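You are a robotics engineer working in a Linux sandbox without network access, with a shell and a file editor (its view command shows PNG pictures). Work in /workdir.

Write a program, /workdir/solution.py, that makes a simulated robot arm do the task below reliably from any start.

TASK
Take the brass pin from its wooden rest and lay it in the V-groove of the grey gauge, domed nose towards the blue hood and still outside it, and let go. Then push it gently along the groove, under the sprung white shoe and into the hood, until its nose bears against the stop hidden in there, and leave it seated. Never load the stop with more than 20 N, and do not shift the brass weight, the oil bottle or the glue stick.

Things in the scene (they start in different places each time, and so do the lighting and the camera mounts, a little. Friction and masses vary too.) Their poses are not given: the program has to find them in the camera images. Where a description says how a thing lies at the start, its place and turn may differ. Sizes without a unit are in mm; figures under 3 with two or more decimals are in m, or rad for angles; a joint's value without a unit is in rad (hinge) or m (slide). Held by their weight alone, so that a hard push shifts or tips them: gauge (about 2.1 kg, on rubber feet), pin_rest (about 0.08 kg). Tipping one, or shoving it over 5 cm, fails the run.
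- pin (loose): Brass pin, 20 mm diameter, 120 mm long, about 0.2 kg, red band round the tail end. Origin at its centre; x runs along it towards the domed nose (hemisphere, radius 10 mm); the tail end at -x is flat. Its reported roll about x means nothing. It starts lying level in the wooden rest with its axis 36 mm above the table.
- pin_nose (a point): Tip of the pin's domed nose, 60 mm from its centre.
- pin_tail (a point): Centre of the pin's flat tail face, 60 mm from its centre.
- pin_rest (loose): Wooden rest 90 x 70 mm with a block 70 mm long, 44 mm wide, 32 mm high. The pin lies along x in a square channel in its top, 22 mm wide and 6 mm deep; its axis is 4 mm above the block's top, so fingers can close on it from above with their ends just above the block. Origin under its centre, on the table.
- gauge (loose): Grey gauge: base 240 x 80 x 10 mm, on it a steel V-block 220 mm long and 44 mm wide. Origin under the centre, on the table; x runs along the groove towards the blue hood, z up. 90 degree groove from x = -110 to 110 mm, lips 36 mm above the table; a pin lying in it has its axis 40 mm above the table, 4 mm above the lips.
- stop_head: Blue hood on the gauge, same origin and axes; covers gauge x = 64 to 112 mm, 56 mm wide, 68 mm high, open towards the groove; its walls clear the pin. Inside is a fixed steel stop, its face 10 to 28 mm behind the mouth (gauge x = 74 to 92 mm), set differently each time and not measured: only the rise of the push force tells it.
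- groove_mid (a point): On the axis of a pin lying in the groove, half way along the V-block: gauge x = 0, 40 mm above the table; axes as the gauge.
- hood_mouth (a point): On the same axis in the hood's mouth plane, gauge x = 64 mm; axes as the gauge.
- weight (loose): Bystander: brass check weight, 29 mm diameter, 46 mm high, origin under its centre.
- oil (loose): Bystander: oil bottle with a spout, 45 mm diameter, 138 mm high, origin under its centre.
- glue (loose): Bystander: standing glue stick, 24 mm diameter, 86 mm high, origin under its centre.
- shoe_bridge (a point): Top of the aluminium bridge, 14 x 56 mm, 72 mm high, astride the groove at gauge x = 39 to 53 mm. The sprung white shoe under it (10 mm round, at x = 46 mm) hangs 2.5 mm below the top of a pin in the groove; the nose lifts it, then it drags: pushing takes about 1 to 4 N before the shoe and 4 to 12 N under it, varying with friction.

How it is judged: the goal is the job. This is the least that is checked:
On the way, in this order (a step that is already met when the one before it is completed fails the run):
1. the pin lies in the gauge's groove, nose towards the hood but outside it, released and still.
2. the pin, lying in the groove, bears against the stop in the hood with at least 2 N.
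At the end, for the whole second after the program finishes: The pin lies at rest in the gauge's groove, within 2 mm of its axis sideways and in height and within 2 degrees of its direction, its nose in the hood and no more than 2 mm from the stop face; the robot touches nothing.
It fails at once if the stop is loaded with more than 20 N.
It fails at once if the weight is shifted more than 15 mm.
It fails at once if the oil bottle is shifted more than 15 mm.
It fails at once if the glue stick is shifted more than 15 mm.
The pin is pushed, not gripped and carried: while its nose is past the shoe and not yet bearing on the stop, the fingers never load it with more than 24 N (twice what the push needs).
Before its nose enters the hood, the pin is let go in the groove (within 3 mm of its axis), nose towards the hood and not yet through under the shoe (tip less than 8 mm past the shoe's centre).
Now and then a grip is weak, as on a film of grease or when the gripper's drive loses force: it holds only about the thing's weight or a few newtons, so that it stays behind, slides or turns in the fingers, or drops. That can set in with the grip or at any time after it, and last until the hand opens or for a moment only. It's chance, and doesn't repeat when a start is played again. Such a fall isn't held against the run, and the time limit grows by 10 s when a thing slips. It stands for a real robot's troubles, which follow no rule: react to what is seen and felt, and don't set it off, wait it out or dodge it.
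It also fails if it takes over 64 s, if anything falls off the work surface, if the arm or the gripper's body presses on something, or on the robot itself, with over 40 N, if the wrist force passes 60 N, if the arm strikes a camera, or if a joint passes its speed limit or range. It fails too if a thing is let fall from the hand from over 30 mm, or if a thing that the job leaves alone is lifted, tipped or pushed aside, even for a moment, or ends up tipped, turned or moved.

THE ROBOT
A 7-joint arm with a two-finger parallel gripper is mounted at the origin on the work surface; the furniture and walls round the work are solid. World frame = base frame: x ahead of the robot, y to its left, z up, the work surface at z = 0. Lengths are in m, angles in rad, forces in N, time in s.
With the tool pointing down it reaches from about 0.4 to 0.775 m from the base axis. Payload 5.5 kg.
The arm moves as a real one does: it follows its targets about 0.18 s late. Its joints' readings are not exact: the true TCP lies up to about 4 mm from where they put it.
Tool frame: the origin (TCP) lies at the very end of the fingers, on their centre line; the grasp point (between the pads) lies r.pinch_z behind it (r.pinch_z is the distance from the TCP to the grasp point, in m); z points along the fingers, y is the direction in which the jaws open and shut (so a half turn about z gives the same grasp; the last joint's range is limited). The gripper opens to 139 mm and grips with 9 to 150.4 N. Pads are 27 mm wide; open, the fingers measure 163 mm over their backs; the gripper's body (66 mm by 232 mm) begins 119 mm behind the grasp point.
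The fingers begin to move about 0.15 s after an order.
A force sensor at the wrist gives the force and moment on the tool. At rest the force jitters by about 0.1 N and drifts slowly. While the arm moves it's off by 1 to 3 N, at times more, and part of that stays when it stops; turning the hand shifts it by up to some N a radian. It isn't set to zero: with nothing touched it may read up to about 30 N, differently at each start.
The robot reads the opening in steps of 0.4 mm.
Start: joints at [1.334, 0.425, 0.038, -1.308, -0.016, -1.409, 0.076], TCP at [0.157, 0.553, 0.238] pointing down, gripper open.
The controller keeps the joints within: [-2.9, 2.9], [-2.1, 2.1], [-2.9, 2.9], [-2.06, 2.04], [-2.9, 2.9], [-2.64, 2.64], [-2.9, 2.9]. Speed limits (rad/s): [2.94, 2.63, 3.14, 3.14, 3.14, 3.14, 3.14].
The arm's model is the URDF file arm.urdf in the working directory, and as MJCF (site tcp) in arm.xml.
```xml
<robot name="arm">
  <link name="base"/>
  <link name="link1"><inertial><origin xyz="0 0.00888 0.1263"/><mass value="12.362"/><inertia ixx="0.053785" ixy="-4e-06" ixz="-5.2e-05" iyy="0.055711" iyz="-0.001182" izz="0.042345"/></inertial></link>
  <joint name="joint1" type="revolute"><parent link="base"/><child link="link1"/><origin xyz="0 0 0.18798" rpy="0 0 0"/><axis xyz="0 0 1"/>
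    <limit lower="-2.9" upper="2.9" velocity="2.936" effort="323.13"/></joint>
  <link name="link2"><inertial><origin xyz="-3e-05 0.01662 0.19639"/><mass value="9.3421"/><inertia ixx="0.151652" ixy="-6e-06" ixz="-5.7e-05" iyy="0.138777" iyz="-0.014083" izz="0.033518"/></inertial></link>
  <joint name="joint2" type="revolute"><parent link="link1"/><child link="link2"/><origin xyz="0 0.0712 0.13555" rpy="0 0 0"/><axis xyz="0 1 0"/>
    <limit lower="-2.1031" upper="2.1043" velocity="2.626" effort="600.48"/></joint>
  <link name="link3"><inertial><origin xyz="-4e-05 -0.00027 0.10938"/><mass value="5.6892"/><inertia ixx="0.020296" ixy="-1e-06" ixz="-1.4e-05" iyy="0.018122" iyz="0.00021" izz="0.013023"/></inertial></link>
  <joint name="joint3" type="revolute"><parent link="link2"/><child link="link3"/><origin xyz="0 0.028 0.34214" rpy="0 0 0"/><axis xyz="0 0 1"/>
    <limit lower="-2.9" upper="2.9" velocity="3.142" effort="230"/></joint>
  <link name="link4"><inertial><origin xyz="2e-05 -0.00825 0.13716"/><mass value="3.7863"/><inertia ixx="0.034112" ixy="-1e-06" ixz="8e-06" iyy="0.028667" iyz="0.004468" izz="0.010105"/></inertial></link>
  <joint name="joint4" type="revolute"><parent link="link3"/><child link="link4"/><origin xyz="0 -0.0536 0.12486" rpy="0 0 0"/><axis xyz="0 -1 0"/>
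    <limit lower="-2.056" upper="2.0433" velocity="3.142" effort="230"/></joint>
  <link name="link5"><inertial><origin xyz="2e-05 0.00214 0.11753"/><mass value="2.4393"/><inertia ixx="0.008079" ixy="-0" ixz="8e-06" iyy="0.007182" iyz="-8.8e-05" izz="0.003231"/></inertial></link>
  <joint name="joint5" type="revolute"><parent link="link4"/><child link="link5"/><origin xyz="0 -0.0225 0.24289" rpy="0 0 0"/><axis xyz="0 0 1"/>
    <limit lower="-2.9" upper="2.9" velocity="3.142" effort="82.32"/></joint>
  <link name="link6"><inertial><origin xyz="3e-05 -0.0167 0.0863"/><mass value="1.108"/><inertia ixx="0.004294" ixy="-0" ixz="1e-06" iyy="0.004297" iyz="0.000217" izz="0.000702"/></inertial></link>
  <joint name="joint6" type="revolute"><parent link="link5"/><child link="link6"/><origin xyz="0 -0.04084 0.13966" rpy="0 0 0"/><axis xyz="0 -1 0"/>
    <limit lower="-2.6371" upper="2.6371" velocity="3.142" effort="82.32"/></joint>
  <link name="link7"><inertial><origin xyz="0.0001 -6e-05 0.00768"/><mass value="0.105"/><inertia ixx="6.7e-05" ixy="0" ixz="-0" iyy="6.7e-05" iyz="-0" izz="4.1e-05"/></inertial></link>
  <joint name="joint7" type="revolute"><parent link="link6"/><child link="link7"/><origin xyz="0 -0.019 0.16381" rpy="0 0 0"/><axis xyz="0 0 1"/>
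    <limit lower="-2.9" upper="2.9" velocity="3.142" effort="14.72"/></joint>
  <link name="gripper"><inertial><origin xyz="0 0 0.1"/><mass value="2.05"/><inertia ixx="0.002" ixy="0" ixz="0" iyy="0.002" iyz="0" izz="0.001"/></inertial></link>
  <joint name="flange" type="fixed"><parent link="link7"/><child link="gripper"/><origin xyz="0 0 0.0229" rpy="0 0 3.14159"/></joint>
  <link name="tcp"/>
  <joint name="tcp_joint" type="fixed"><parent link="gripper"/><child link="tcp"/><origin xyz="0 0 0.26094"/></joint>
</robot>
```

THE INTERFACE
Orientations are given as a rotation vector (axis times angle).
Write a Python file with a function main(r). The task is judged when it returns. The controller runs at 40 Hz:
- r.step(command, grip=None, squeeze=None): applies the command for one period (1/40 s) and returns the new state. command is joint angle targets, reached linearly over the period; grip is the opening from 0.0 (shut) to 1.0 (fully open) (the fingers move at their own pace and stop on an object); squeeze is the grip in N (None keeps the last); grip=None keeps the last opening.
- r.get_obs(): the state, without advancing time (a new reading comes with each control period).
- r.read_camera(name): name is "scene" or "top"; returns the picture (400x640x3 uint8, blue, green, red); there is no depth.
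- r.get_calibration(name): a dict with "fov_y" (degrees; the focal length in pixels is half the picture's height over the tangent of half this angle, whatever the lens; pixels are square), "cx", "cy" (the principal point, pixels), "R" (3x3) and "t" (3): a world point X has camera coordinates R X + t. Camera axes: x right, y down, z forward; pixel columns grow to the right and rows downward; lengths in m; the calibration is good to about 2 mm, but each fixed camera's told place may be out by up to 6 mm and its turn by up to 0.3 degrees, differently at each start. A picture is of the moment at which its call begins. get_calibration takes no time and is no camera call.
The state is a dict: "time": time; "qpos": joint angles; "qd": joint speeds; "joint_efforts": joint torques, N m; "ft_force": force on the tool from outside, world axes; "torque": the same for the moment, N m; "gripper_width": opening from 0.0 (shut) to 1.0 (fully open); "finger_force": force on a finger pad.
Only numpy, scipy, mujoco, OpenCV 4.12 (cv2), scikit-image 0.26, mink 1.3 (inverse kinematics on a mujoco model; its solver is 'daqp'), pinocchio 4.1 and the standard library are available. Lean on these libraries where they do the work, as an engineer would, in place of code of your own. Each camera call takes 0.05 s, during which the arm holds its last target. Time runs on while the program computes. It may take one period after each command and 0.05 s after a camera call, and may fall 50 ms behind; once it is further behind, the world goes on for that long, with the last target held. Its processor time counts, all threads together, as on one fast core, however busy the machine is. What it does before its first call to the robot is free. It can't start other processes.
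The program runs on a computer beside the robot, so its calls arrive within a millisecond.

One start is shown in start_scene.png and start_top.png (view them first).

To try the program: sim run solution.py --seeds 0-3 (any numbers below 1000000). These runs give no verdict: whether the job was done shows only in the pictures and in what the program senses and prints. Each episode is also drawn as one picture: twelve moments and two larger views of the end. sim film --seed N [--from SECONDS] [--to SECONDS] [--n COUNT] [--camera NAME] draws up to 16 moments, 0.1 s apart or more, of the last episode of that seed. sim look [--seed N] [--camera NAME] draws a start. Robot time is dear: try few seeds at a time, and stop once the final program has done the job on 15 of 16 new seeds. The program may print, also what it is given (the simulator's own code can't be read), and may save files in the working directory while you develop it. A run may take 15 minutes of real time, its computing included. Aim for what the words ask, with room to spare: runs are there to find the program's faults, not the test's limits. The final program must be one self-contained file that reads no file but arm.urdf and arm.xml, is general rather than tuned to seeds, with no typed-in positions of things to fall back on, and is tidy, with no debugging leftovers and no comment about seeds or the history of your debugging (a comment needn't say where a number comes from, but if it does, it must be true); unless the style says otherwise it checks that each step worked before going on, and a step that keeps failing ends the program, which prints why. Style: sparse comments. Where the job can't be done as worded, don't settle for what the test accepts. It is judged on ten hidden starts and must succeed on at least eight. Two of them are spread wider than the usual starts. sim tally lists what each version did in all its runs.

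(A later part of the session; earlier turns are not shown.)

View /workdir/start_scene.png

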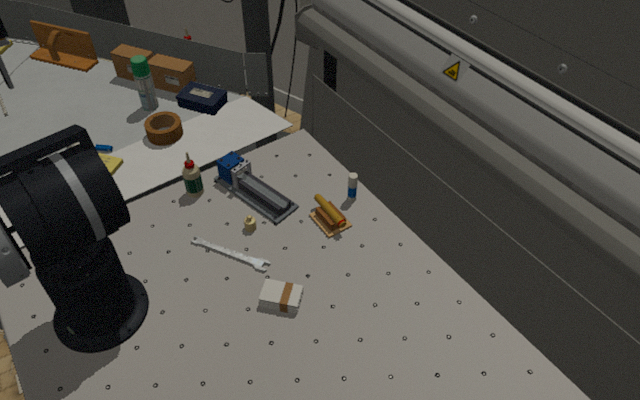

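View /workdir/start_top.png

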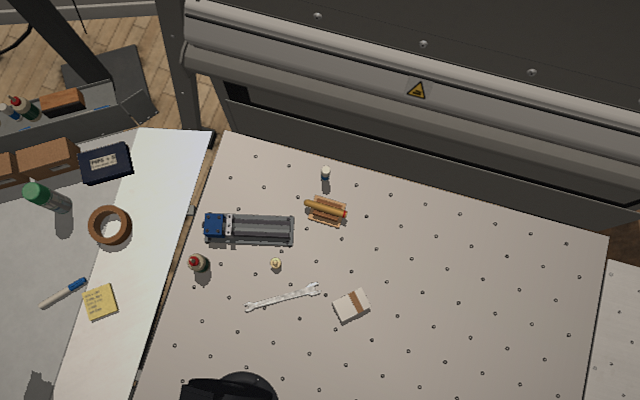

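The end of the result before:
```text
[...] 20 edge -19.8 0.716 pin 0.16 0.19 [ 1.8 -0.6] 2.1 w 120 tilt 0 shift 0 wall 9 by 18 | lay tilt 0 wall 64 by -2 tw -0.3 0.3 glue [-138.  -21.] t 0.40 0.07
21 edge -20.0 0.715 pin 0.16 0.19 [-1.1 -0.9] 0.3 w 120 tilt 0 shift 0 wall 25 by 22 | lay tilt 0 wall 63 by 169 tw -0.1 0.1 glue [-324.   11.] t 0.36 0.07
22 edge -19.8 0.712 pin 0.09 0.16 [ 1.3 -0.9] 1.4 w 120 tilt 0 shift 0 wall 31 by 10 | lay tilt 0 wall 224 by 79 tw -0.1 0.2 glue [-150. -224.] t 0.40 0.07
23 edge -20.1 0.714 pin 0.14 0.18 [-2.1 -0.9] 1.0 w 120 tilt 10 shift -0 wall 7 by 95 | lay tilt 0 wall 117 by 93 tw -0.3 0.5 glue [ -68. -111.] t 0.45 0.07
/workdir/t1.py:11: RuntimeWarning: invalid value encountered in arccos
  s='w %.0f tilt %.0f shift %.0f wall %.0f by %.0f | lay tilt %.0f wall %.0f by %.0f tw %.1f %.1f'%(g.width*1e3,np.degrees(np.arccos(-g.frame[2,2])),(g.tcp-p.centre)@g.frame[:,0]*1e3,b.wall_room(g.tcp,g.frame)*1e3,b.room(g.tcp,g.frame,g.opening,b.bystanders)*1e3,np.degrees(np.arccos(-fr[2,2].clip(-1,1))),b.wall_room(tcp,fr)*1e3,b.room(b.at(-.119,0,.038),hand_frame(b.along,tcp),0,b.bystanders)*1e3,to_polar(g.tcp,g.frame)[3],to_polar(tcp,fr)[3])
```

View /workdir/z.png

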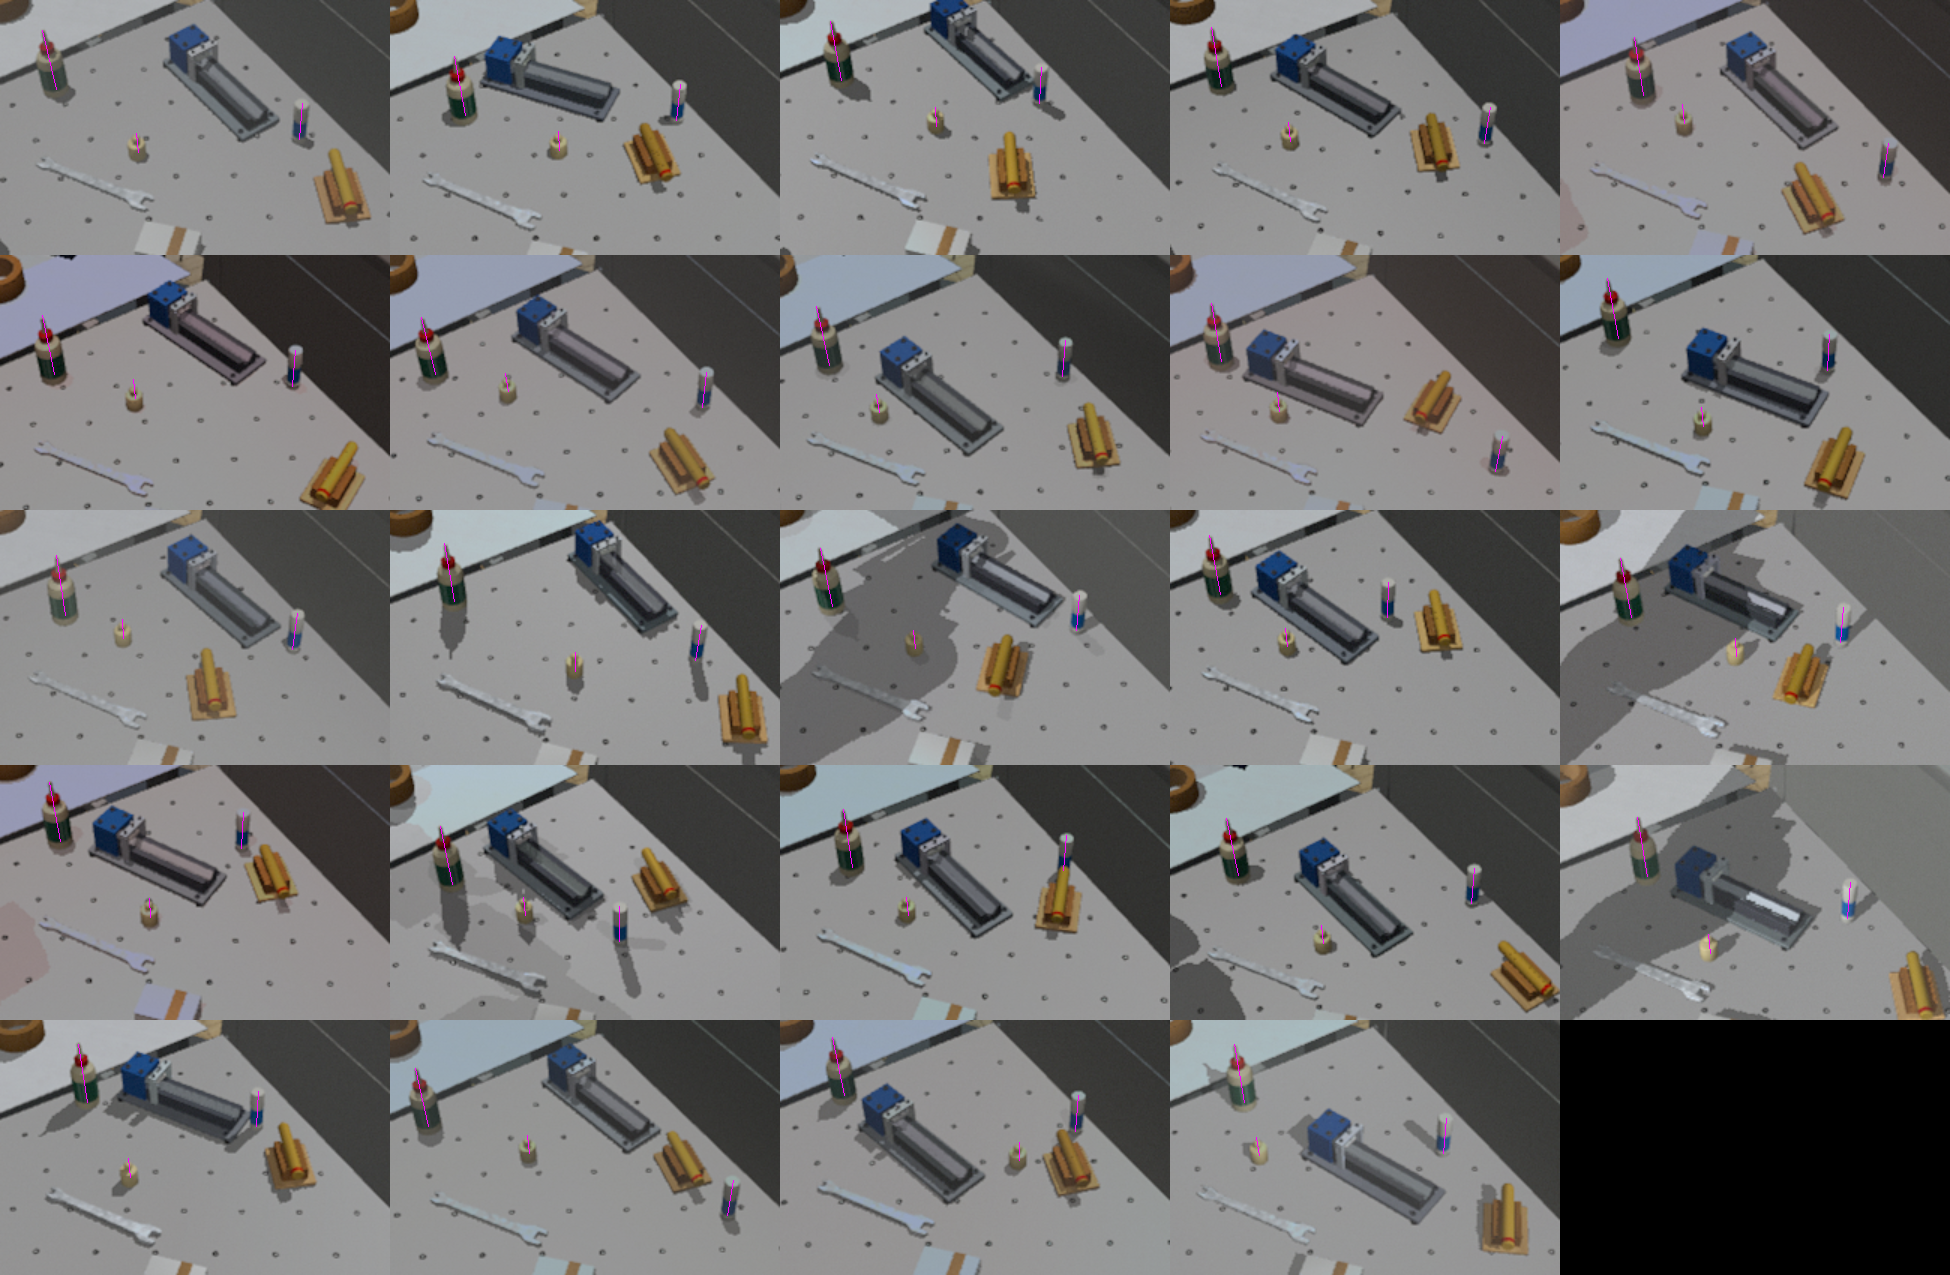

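```bash
cd /workdir; mkdir -p logs; cat > shim.py <<'E'

import pickle,os,functools
LOG=[];EV=[];IM=[];STATE={}
def _wrap(owner,name,show=lambda a,r:r):
    f=owner[name] if isinstance(owner,dict) else getattr(owner,name)
    def g(*a,**k):
        t0=STATE['r'].get_obs()['time'];res=f(*a,**k);t=STATE['r'].get_obs()['time'];EV.append((name,t0,t));print('  %.1f-%.1f %s'%(t0,t,name),show(a,res));return res
    owner.__setitem__(name,g) if isinstance(owner,dict) else setattr(owner,name,g)
_step=Arm.step
def step(s):
    _step(s);o=s.obs;STATE['arm']=s;LOG.append(np.r_[o['time'],s.bench.local(s.target)*1e3,s.bench.local(s.position())*1e3,o['ft_force']@s.bench.axes,s.opening*1e3,s.width()*1e3,o['finger_force']])
Arm.step=step
_shoot=Camera.shoot
def shoot(s,*a):
    _shoot(s,*a);IM.append((s.name,s.image.clip(0,255).astype('u1'),s.eye.copy(),s.matrix))
Camera.shoot=shoot
G=globals();np.set_printoptions(suppress=True,precision=1)
_wrap(G,'feel_gauge',lambda a,r:a[0].offset*1e3)
_wrap(G,'plan_grasp',lambda a,r:'w %.0f tilt %.0f wall %.0f'%(r.width*1e3,np.degrees(np.arccos(-r.frame[2,2].clip(-1,1))),a[0].wall_room(r.tcp,r.frame)*1e3))
_wrap(G,'pick',lambda a,r:(r,round(a[0].width()*1e3,1)))
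_wrap(G,'carry_and_lay',lambda a,r:(r,a[1].local(a[0].position())*1e3,a[1].local(getattr(a[0],'touched'))*1e3,a[0].felt@a[1].axes,round(a[0].width()*1e3,1)))
_wrap(G,'look_for_pin',lambda a,r:(a[1].local(r[0].centre)*1e3,r[0].axis@a[1].axes*100,round(r[0].score,2),r[1]))
_wrap(Bench,'pin_in_groove');_wrap(G,'push_home')
_main=main
def main(r):
    STATE['r']=r
    try:_main(r)
    finally:
        b=STATE['arm'].bench;g0=np.r_[b.origin[:2],b.yaw]
        pickle.dump((np.array(LOG),EV,IM,g0),open('logs/%03d.pkl'%len(os.listdir('logs')),'wb'));print('  log',len(os.listdir('logs'))-1)
E
cat > show.py <<'E'
import pickle,sys,numpy as np
np.set_printoptions(suppress=True,linewidth=200,precision=1)
L,EV,IM,g=pickle.load(open('logs/%03d.pkl'%int(sys.argv[1]),'rb'));a,b,n=float(sys.argv[2]),float(sys.argv[3]),int(sys.argv[4])
S=L[(L[:,0]>=a)&(L[:,0]<=b)];f0=S[:3,7:10].mean(0)
for r in S[::n]:print('%.2f'%r[0],r[1:4],r[4:7],r[7:10]-f0,r[10:])
E
cat solution.py shim.py > dev.py; sim run dev.py --seeds 0
```

```text
seed 0: ran (40.26 s, 0.31 s of it while the program computed)
  peaks (forces smoothed over 0.04 s; joint_speed as a share of its limit): {'wrist_N': 14.08, 'joint_speed': 0.49}
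  printed:
      0.5-11.4 feel_gauge [ 3.3 -1.1  2.1]
      11.4-11.4 plan_grasp w 120 tilt 0 wall 13
      11.4-16.2 pick (True, 119.2)
      16.2-21.2 carry_and_lay (True, array([-41.9,  -2. ,  39.4]), array([-41.9,  -2. ,  39.4]), array([0.1, 1.1, 2.1]), 119.2)
      22.2-22.2 pin_in_groove -0.040878146765002475
    stopped: no stop felt: 4.3 N with the nose at gauge x = 97 mm
      log 0
seed 0 drawn, picture: /workdir/pics/film_27_0.png
1 run
```

```bash
cd /workdir; python show.py 0 19.5 41 8
```

View /workdir/pics/film_27_0.png

```text
19.51 [-42.   0.  45.] [-42.2   0.5  44.5] [-0.1 -0.1 -0. ] [112.  119.2  40. ]
19.71 [-42.    0.   43.9] [-42.1   0.1  44.4] [0.1 0.3 0.2] [112.  119.2  40. ]
19.91 [-42.    0.   42.7] [-42.1  -0.1  44. ] [ 0.1  0.2 -0.1] [112.  119.2  40. ]
20.11 [-42.    0.   41.5] [-42.   -0.5  43.5] [ 0.  -0.1  0.2] [112.  119.2  40. ]
20.31 [-42.    0.   40.3] [-42.   -0.2  41.7] [ 0.2  0.3 -0.1] [112.  119.2  40. ]
20.51 [-42.    0.   41.6] [-42.   -0.6  40.7] [ 0.1 -1.8  3.5] [112.  119.2  40. ]
20.71 [-42.   -0.7  40.8] [-42.   -0.5  40.7] [ 0.1 -3.1  2.8] [112.  119.2  40. ]
20.91 [-42.   -1.6  40. ] [-42.   -0.6  40.9] [ 0.  -0.3  1.2] [112.  119.2  40. ]
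21.11 [-42.   -2.4  39.2] [-41.9  -1.5  40. ] [ 0.  -1.5  2.7] [112.  119.2  40. ]
21.31 [-42.   -1.7  39.9] [-41.9  -2.2  39.2] [ 1.7  2.  10.1] [128.  119.6   9. ]
21.51 [-42.   -1.7  39.9] [-41.9  -1.8  38.9] [0.2 0.5 1.7] [128.  127.4   0. ]
21.71 [-42.   -1.7  39.9] [-41.9  -1.5  39.3] [0.1 0.3 1.7] [128.  128.1   0. ]
21.91 [-42.   -1.7  62.4] [-41.9  -0.6  41.5] [0.  0.3 0.5] [128.  128.1   0. ]
22.11 [-42.   -1.7  84.8] [-41.9  -1.4  67.6] [-0.2 -0.2  2.7] [128.  128.1   0. ]
22.41 [-53.5  -2.1  80.8] [-42.   -2.1  85.2] [1.1 0.3 2.1] [  0.  125.9   0. ]
22.61 [-96.9  -1.5  65.4] [-59.9  -3.   78.8] [1.4 0.8 3.3] [ 0.  74.5  0. ]
22.81 [-117.8   -0.    58. ] [-101.7   -0.9   63.4] [-1.8  0.5  0.9] [ 0. 16.  0.]
23.01 [-117.9    0.    58. ] [-117.5    0.5   57.7] [-0.7  0.5  2.2] [0.  0.4 0. ]
23.21 [-117.9    0.    56.7] [-117.4    0.1   57.6] [0.1 0.3 1.9] [0.  0.4 0. ]
23.41 [-117.9    0.    53.1] [-117.4   -0.6   56.9] [0.  0.3 2.2] [0.  0.4 0. ]
23.61 [-117.9    0.    49.6] [-117.4   -0.4   53.1] [0.1 0.1 1.7] [0.  0.4 0. ]
23.81 [-117.9    0.    46. ] [-117.5   -0.    48.9] [0.2 0.1 1.9] [0.  0.4 0. ]
24.01 [-117.9    0.    42.4] [-117.5   -0.1   45.4] [-0.   0.5  2. ] [0.  0.4 0. ]
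24.21 [-117.9    0.    38.9] [-117.5   -0.1   41.9] [0.  0.2 1.9] [0.  0.4 0. ]
24.41 [-117.9    0.    38. ] [-117.5    0.1   38.5] [0.1 0.3 1.8] [0.  0.4 0. ]
24.61 [-115.4   -0.    38. ] [-117.5    0.1   37.9] [0.2 0.1 2.1] [0.  0.4 0. ]
24.81 [-112.6   -0.    38. ] [-115.7    0.4   37.4] [-0.   0.7  2. ] [0.  0.4 0. ]
25.01 [-109.8   -0.    38. ] [-112.5    0.5   37.2] [-1.1  0.7  1.9] [0.  0.4 0.4]
25.21 [-107.   -0.   38.] [-109.6    0.2   37.8] [-0.7  0.5  2. ] [0.  0.4 0.4]
25.41 [-104.2   -0.    38. ] [-106.8    0.1   38. ] [-0.6  0.9  1.9] [0.  0.4 0.4]
25.61 [-101.4   -0.    38. ] [-104.     0.1   38. ] [-1.1  1.   2.2] [0.  0.4 0.5]
25.81 [-98.6  -0.   38. ] [-101.2    0.1   38. ] [-1.1  1.4  2.5] [0.  0.4 0.5]
26.01 [-95.8  -0.   38. ] [-98.4   0.1  38. ] [-1.3  1.4  2.6] [0.  0.4 0.5]
26.21 [-93.2  -0.   38. ] [-95.6   0.   38. ] [-1.2  1.4  2.3] [0.  0.4 0.5]
26.41 [-91.3  -0.   38. ] [-93.1   0.   38. ] [-1.2  1.3  2.3] [0.  0.4 0.5]
26.61 [-89.8  -0.   38. ] [-91.2   0.   38. ] [-1.2  1.4  2.6] [0.  0.4 0.5]
26.81 [-88.4  -0.   38. ] [-89.8   0.   38. ] [-1.4  1.5  2.3] [0.  0.4 0.5]
27.01 [-87.  -0.  38.] [-88.3   0.   38. ] [-1.3  1.3  2.5] [0.  0.4 0.5]
27.21 [-85.6  -0.   38. ] [-86.9   0.   38. ] [-1.2  1.6  2.3] [0.  0.4 0.5]
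27.41 [-84.2  -0.   38. ] [-85.5   0.   38. ] [-1.2  1.3  2.5] [0.  0.4 0.5]
27.61 [-82.8  -0.   38. ] [-84.1   0.   38. ] [-1.1  1.4  2.6] [0.  0.4 0.5]
27.81 [-81.4  -0.   38. ] [-82.6   0.   38. ] [-1.   1.2  2.6] [0.  0.4 0.5]
28.01 [-80.   0.  38.] [-81.2  -0.   38. ] [-1.2  1.2  2.3] [0.  0.4 0.5]
28.21 [-78.6   0.   38. ] [-79.7  -0.   38. ] [-0.9  1.5  2.4] [0.  0.4 0.5]
28.41 [-77.2   0.   38. ] [-78.3   0.   38. ] [-1.2  1.4  2.7] [0.  0.4 0.5]
28.61 [-75.8   0.   38. ] [-76.9  -0.   38. ] [-1.1  1.3  2.3] [0.  0.4 0.5]
28.81 [-74.4   0.   38. ] [-75.5  -0.   38. ] [-1.   1.4  2.7] [0.  0.4 0.5]
29.01 [-73.   0.  38.] [-74.1   0.   38. ] [-2.7  1.3  2.8] [0.  0.4 1.4]
29.21 [-71.6   0.   38. ] [-73.   0.  38.] [-5.1  1.7  3. ] [0.  0.4 2.5]
29.41 [-70.2   0.   38. ] [-71.6   0.1  38. ] [-5.   1.9  3.4] [0.  0.4 2.4]
29.61 [-68.8   0.   38. ] [-70.1   0.1  38. ] [-4.3  2.4  3.3] [0.  0.4 2.3]
29.81 [-67.4   0.   38. ] [-68.6   0.1  38. ] [-4.   2.8  4. ] [0.  0.4 2.2]
30.01 [-66.   0.  38.] [-67.1   0.2  38. ] [-4.1  2.9  4.2] [0.  0.4 2.2]
30.21 [-64.8   0.   38. ] [-65.8   0.2  38. ] [-4.2  3.2  4.5] [0.  0.4 2.1]
30.41 [-63.7   0.   38. ] [-64.6   0.2  38. ] [-4.1  3.2  4.5] [0.  0.4 2.1]
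30.61 [-62.8   0.   38. ] [-63.5   0.3  38. ] [-4.3  3.4  4.7] [0.  0.4 2.1]
30.81 [-61.9   0.   38. ] [-62.6   0.3  38. ] [-4.3  3.8  4.9] [0.  0.4 2.2]
31.01 [-61.2   0.   38. ] [-61.8   0.3  38. ] [-4.2  3.7  4.8] [0.  0.4 2.2]
31.21 [-60.5   0.   38. ] [-61.1   0.4  38. ] [-4.3  3.8  4.9] [0.  0.4 2.2]
31.41 [-59.8   0.   38. ] [-60.4   0.4  38. ] [-4.3  3.8  5.1] [0.  0.4 2.2]
31.61 [-59.1   0.   38. ] [-59.7   0.4  38. ] [-4.2  3.9  5. ] [0.  0.4 2.2]
31.81 [-58.4   0.   38. ] [-59.    0.4  38. ] [-4.3  4.1  5.3] [0.  0.4 2.3]
32.01 [-57.7   0.   38. ] [-58.3   0.5  37.9] [-4.5  4.2  5.2] [0.  0.4 2.3]
32.21 [-57.   0.  38.] [-57.6   0.5  37.9] [-4.5  4.1  5.2] [0.  0.4 2.3]
32.41 [-56.3   0.   38. ] [-56.9   0.5  37.9] [-4.3  4.3  5.3] [0.  0.4 2.3]
32.61 [-55.6   0.   38. ] [-56.2   0.5  37.9] [-4.5  4.   5.1] [0.  0.4 2.3]
32.81 [-54.9   0.   38. ] [-55.5   0.5  37.9] [-4.4  4.1  5.1] [0.  0.4 2.2]
33.01 [-54.2   0.   38. ] [-54.8   0.5  37.9] [-4.6  4.6  5.2] [0.  0.4 2.3]
33.21 [-53.5   0.   38. ] [-54.1   0.5  37.9] [-4.2  4.3  5.3] [0.  0.4 2.3]
33.41 [-52.8   0.   38. ] [-53.4   0.6  37.9] [-4.5  4.4  5.2] [0.  0.4 2.3]
33.61 [-52.1   0.   38. ] [-52.7   0.6  37.9] [-4.4  4.2  5.3] [0.  0.4 2.3]
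33.81 [-51.4   0.   38. ] [-52.    0.6  37.9] [-4.4  4.1  5.2] [0.  0.4 2.2]
34.01 [-50.7   0.   38. ] [-51.3   0.6  37.9] [-4.5  4.1  5.1] [0.  0.4 2.3]
34.21 [-50.   0.  38.] [-50.6   0.6  37.9] [-4.5  4.5  5.3] [0.  0.4 2.3]
34.41 [-49.3   0.   38. ] [-49.9   0.6  37.9] [-4.4  4.3  5.2] [0.  0.4 2.3]
34.61 [-48.6   0.   38. ] [-49.2   0.7  37.9] [-4.6  4.5  5.2] [0.  0.4 2.3]
34.81 [-47.9   0.   38. ] [-48.5   0.7  37.9] [-4.5  4.6  5.1] [0.  0.4 2.3]
35.01 [-47.2   0.   38. ] [-47.8   0.6  37.9] [-4.5  4.3  5. ] [0.  0.4 2.3]
35.21 [-46.5   0.   38. ] [-47.1   0.7  37.9] [-4.4  4.5  5.2] [0.  0.4 2.3]
35.41 [-45.8   0.   38. ] [-46.4   0.7  37.9] [-4.4  4.6  5.1] [0.  0.4 2.3]
35.61 [-45.1   0.   38. ] [-45.7   0.7  37.9] [-4.7  4.5  4.9] [0.  0.4 2.3]
35.81 [-44.4   0.   38. ] [-45.    0.7  37.9] [-4.4  4.5  5.2] [0.  0.4 2.3]
36.01 [-43.7   0.   38. ] [-44.3   0.7  37.9] [-4.5  4.7  5.3] [0.  0.4 2.3]
36.21 [-43.   0.  38.] [-43.6   0.7  37.9] [-4.8  4.6  5.2] [0.  0.4 2.3]
36.41 [-42.3   0.   38. ] [-42.9   0.7  37.9] [-4.3  4.7  4.7] [0.  0.4 2.2]
36.61 [-41.6   0.   38. ] [-42.2   0.7  37.9] [-4.4  4.7  5. ] [0.  0.4 2.3]
36.81 [-40.9   0.   38. ] [-41.5   0.7  37.9] [-4.6  4.7  5.1] [0.  0.4 2.3]
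37.01 [-40.2   0.   38. ] [-40.8   0.7  37.9] [-4.1  4.3  4.8] [0.  0.4 2.3]
37.21 [-39.5   0.   38. ] [-40.1   0.7  37.9] [-4.6  4.5  5. ] [0.  0.4 2.3]
37.41 [-38.8   0.   38. ] [-39.4   0.7  37.9] [-4.4  4.5  5. ] [0.  0.4 2.2]
37.61 [-38.1   0.   38. ] [-38.7   0.7  37.9] [-4.6  4.7  4.9] [0.  0.4 2.3]
37.81 [-37.4   0.   38. ] [-38.    0.7  37.9] [-4.5  4.8  5.1] [0.  0.4 2.2]
38.01 [-36.7   0.   38. ] [-37.3   0.7  37.9] [-4.4  4.7  5. ] [0.  0.4 2.2]
38.21 [-36.   0.  38.] [-36.6   0.7  37.9] [-4.4  4.3  4.7] [0.  0.4 2.2]
38.41 [-35.3   0.   38. ] [-35.9   0.7  37.9] [-4.5  4.1  4.6] [0.  0.4 2.2]
38.61 [-34.6   0.   38. ] [-35.2   0.7  37.9] [-4.4  4.7  4.9] [0.  0.4 2.2]
38.81 [-37.7  -0.   38. ] [-34.5   0.8  37.9] [-4.   4.4  4.3] [0.  0.4 2.1]
```

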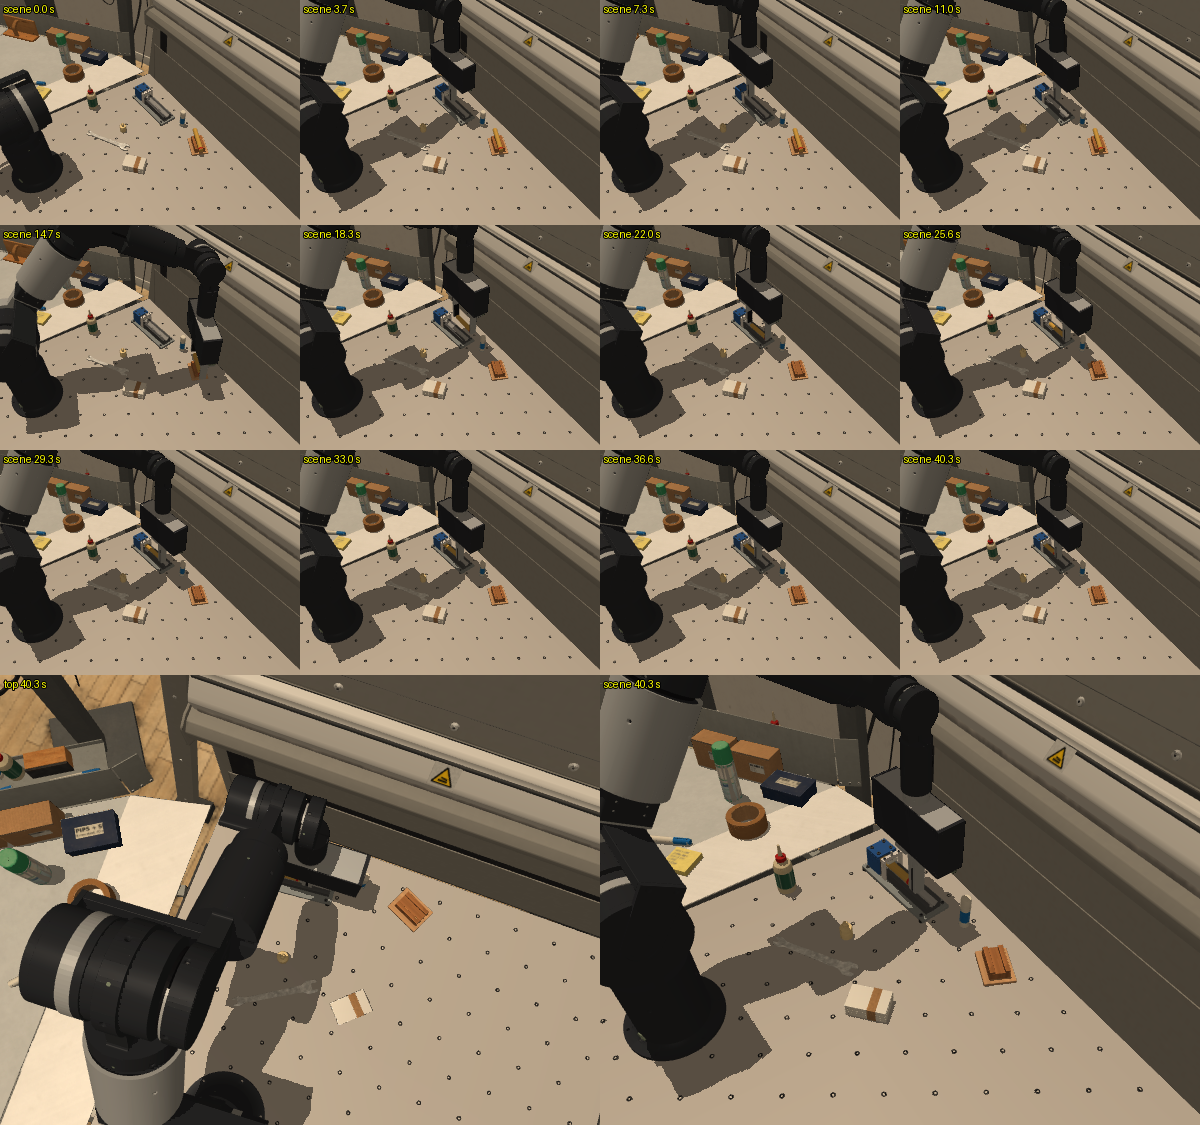

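```bash
cd /workdir; python show.py 0 3 11.5 6; sim film --seed 0 --from 22 --to 40 --n 4 --camera scene; python -c "
import pickle,cv2,numpy as np
L,EV,IM,g=pickle.load(open('logs/000.pkl','rb'))
cv2.imwrite('z.png',np.hstack([cv2.resize(IM[i][1][120:240,260:400],None,fx=7,fy=7,interpolation=2) for i in (1,2)]))"
```

View /workdir/z.png

```text
3.01 [ 3.2 -0.  88.3] [  1.8  -1.4 136.5] [-0.7  0.6 -0.2] [0.  0.4 0. ]
3.16 [ 4.6 -0.  54. ] [ 3.4 -0.7 94.7] [ 0.4  0.3 -2.9] [0.  0.4 0. ]
3.31 [ 5. -0. 44.] [ 4.8  1.4 58.6] [ 0.3 -0.5 -4.5] [0.  0.4 0. ]
3.46 [ 5. -0. 44.] [ 5.2  1.7 44.6] [ 0.7  0.4 -3.2] [0.  0.4 0. ]
3.61 [ 5. -0. 44.] [ 5.4 -0.1 44.3] [ 0.7  0.3 -2.2] [0.  0.4 0. ]
3.76 [ 5.  -0.  43.3] [ 5.4 -0.3 44.4] [ 0.6  0.2 -2. ] [0.  0.4 0. ]
3.91 [ 5.  -0.  42.4] [ 5.4 -0.4 44.1] [ 0.7  0.1 -2.1] [0.  0.4 0. ]
4.06 [ 5.  -0.  41.5] [ 5.4 -0.6 43.7] [ 0.6  0.2 -1.7] [0.  0.4 0. ]
4.21 [ 5.  -0.  40.6] [ 5.4 -0.3 42.2] [ 0.6  0.  -2. ] [0.  0.4 0. ]
4.36 [ 5.  -0.  39.7] [ 5.4 -0.  40.7] [ 0.7  0.1 -2.3] [0.  0.4 0. ]
4.51 [ 5.  -0.  38.8] [ 5.2 -0.  39.8] [ 0.5  0.  -2.2] [0.  0.4 0. ]
4.66 [ 5.  -0.  37.9] [ 5.  -0.  38.9] [ 0.5  0.1 -1.9] [0.  0.4 0. ]
4.81 [ 5. -0. 37.] [ 5. -0. 38.] [ 0.4  0.2 -2. ] [0.  0.4 0. ]
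4.96 [ 5.  -0.  36.1] [ 5.  -0.  37.1] [ 0.6  0.1 -2. ] [0.  0.4 0. ]
5.11 [ 5.  -0.  35.2] [ 5.  -0.  36.2] [ 0.4  0.3 -1.9] [0.  0.4 0. ]
5.26 [ 5.  -0.  34.3] [ 5.   0.  35.3] [ 0.4  0.1 -1.8] [0.  0.4 0. ]
5.41 [ 5.  -0.  33.4] [ 5.   0.  34.4] [ 0.7  0.3 -2. ] [0.  0.4 0. ]
5.56 [ 5.6 -0.  38.3] [ 5.  -0.  35.9] [ 1.9  2.6 12.6] [0.  0.4 7.3]
5.71 [11.  -0.  55.7] [ 5.   0.9 37.1] [-0.2 -0.3 -3.4] [0.  0.4 0. ]
5.86 [13. -0. 62.] [ 9.1  1.  51. ] [ 0.5  0.1 -1.6] [0.  0.4 0. ]
6.01 [13. -0. 62.] [12.8 -1.4 62.3] [ 1.2 -0.  -0.5] [0.  0.4 0. ]
6.16 [13.2 -0.  62. ] [13.  -0.4 62.7] [ 0.7  0.3 -2. ] [0.  0.4 0. ]
6.31 [14.6 -0.  62. ] [13.1 -0.1 62.3] [ 0.4  0.2 -2.3] [0.  0.4 0. ]
6.46 [15.9 -0.  62. ] [14.3  0.  62. ] [ 0.5  0.1 -2.2] [0.  0.4 0. ]
6.61 [17.3 -0.  62. ] [15.7  0.  62. ] [ 0.7  0.1 -2. ] [0.  0.4 0. ]
6.76 [18.6 -0.  62. ] [17.1 -0.  62. ] [ 0.6  0.2 -1.9] [0.  0.4 0. ]
6.91 [19.9 -0.  62. ] [18.5 -0.  62. ] [ 0.7  0.4 -1.9] [0.  0.4 0. ]
7.06 [21.3 -0.  62. ] [19.8  0.  62. ] [ 0.5  0.2 -1.9] [0.  0.4 0. ]
7.21 [22.6 -0.  62. ] [21.1 -0.  62. ] [ 0.6  0.3 -1.9] [0.  0.4 0. ]
7.36 [24. -0. 62.] [22.5 -0.  62. ] [ 0.5 -0.1 -1.9] [0.  0.4 0. ]
7.51 [25.3 -0.  62. ] [23.8 -0.  62. ] [ 0.7  0.2 -2. ] [0.  0.4 0. ]
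7.66 [26.7 -0.  62. ] [25.1 -0.  62. ] [ 0.7  0.1 -2. ] [0.  0.4 0. ]
7.81 [28. -0. 62.] [26.5 -0.  62. ] [ 0.7 -0.1 -2.1] [0.  0.4 0. ]
7.96 [26.2 -1.5 61.8] [27.1  0.  62. ] [-5.2 -0.4 -2.6] [0.  0.4 3. ]
8.11 [ 21.6 -21.9  58.4] [26.9 -2.2 62.4] [ 0.7  2.5 -1.9] [0.  0.4 0.1]
8.26 [ 15.8 -45.3  54.5] [ 23.6 -21.8  61.6] [ 0.8 -0.2 -1. ] [0.  0.4 0. ]
8.41 [ 15.  -48.5  53.3] [ 17.7 -41.3  54. ] [-0.1 -1.7 -2.3] [0.  0.4 0. ]
8.56 [ 15.  -48.5  36.3] [ 15.4 -46.2  50.1] [ 0.3  0.4 -1.1] [0.  0.4 0. ]
8.71 [ 15.  -48.5  29. ] [ 15.6 -49.8  41.4] [ 0.2 -0.7 -1. ] [0.  0.4 0. ]
8.86 [ 15.  -48.5  29. ] [ 15.3 -47.4  29.8] [ 0.5  0.5 -3.6] [0.  0.4 0. ]
9.01 [ 15.  -48.3  29. ] [ 15.2 -48.1  28.7] [ 0.5  0.  -1.6] [0.  0.4 0. ]
9.16 [ 15.  -46.9  29. ] [ 15.1 -48.   28.5] [ 0.6 -0.1 -1.9] [0.  0.4 0. ]
9.31 [ 15.  -45.6  29. ] [ 14.9 -46.8  28.6] [ 0.3  0.  -1.9] [0.  0.4 0. ]
9.46 [ 15.  -44.2  29. ] [ 14.8 -45.8  29. ] [ 0.5  0.  -1.8] [0.  0.4 0. ]
9.61 [ 15.  -42.9  29. ] [ 14.7 -44.4  29. ] [ 0.5 -0.2 -1.7] [0.  0.4 0. ]
9.76 [ 15.  -41.6  29. ] [ 14.5 -43.1  29. ] [ 0.4 -0.1 -1.9] [0.  0.4 0. ]
9.91 [ 15.  -40.2  29. ] [ 14.4 -41.7  29. ] [ 0.5  0.1 -2. ] [0.  0.4 0. ]
10.06 [ 15.  -38.9  29. ] [ 14.7 -40.4  29. ] [ 0.9 -0.1 -1.8] [0.  0.4 0. ]
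10.21 [ 15.  -37.5  29. ] [ 14.9 -39.   29. ] [ 0.7  0.1 -2. ] [0.  0.4 0. ]
10.36 [ 15.  -36.2  29. ] [ 15.  -37.7  29. ] [ 0.3 -0.1 -1.9] [0.  0.4 0. ]
10.51 [ 15.  -34.8  29. ] [ 15.  -36.3  29. ] [ 0.6 -0.  -1.9] [0.  0.4 0. ]
10.66 [ 15.  -33.5  29. ] [ 15. -35.  29.] [ 0.5 -0.4 -1.8] [0.  0.4 0. ]
10.81 [ 15.  -32.2  29. ] [ 15.  -33.7  29. ] [ 0.4  0.1 -1.8] [0.  0.4 0. ]
10.96 [ 15.  -30.8  29. ] [ 15.  -32.3  29. ] [ 0.7 -0.1 -2.1] [0.  0.4 0. ]
11.11 [ 15.  -36.4  32.5] [ 15.1 -35.5  29.2] [ 0.2 -3.  -4.2] [0.  0.4 1.4]
11.26 [ 15.  -38.8  51.9] [ 15.1 -35.5  32.5] [ 0.1 -1.5 -5.2] [0.  0.4 0.9]
11.41 [ 15.  -39.5  58.1] [ 15.3 -38.   48.4] [-0.  -0.6 -1.9] [137.    0.4   0. ]
picture: /workdir/pics/part_1_0.png
```

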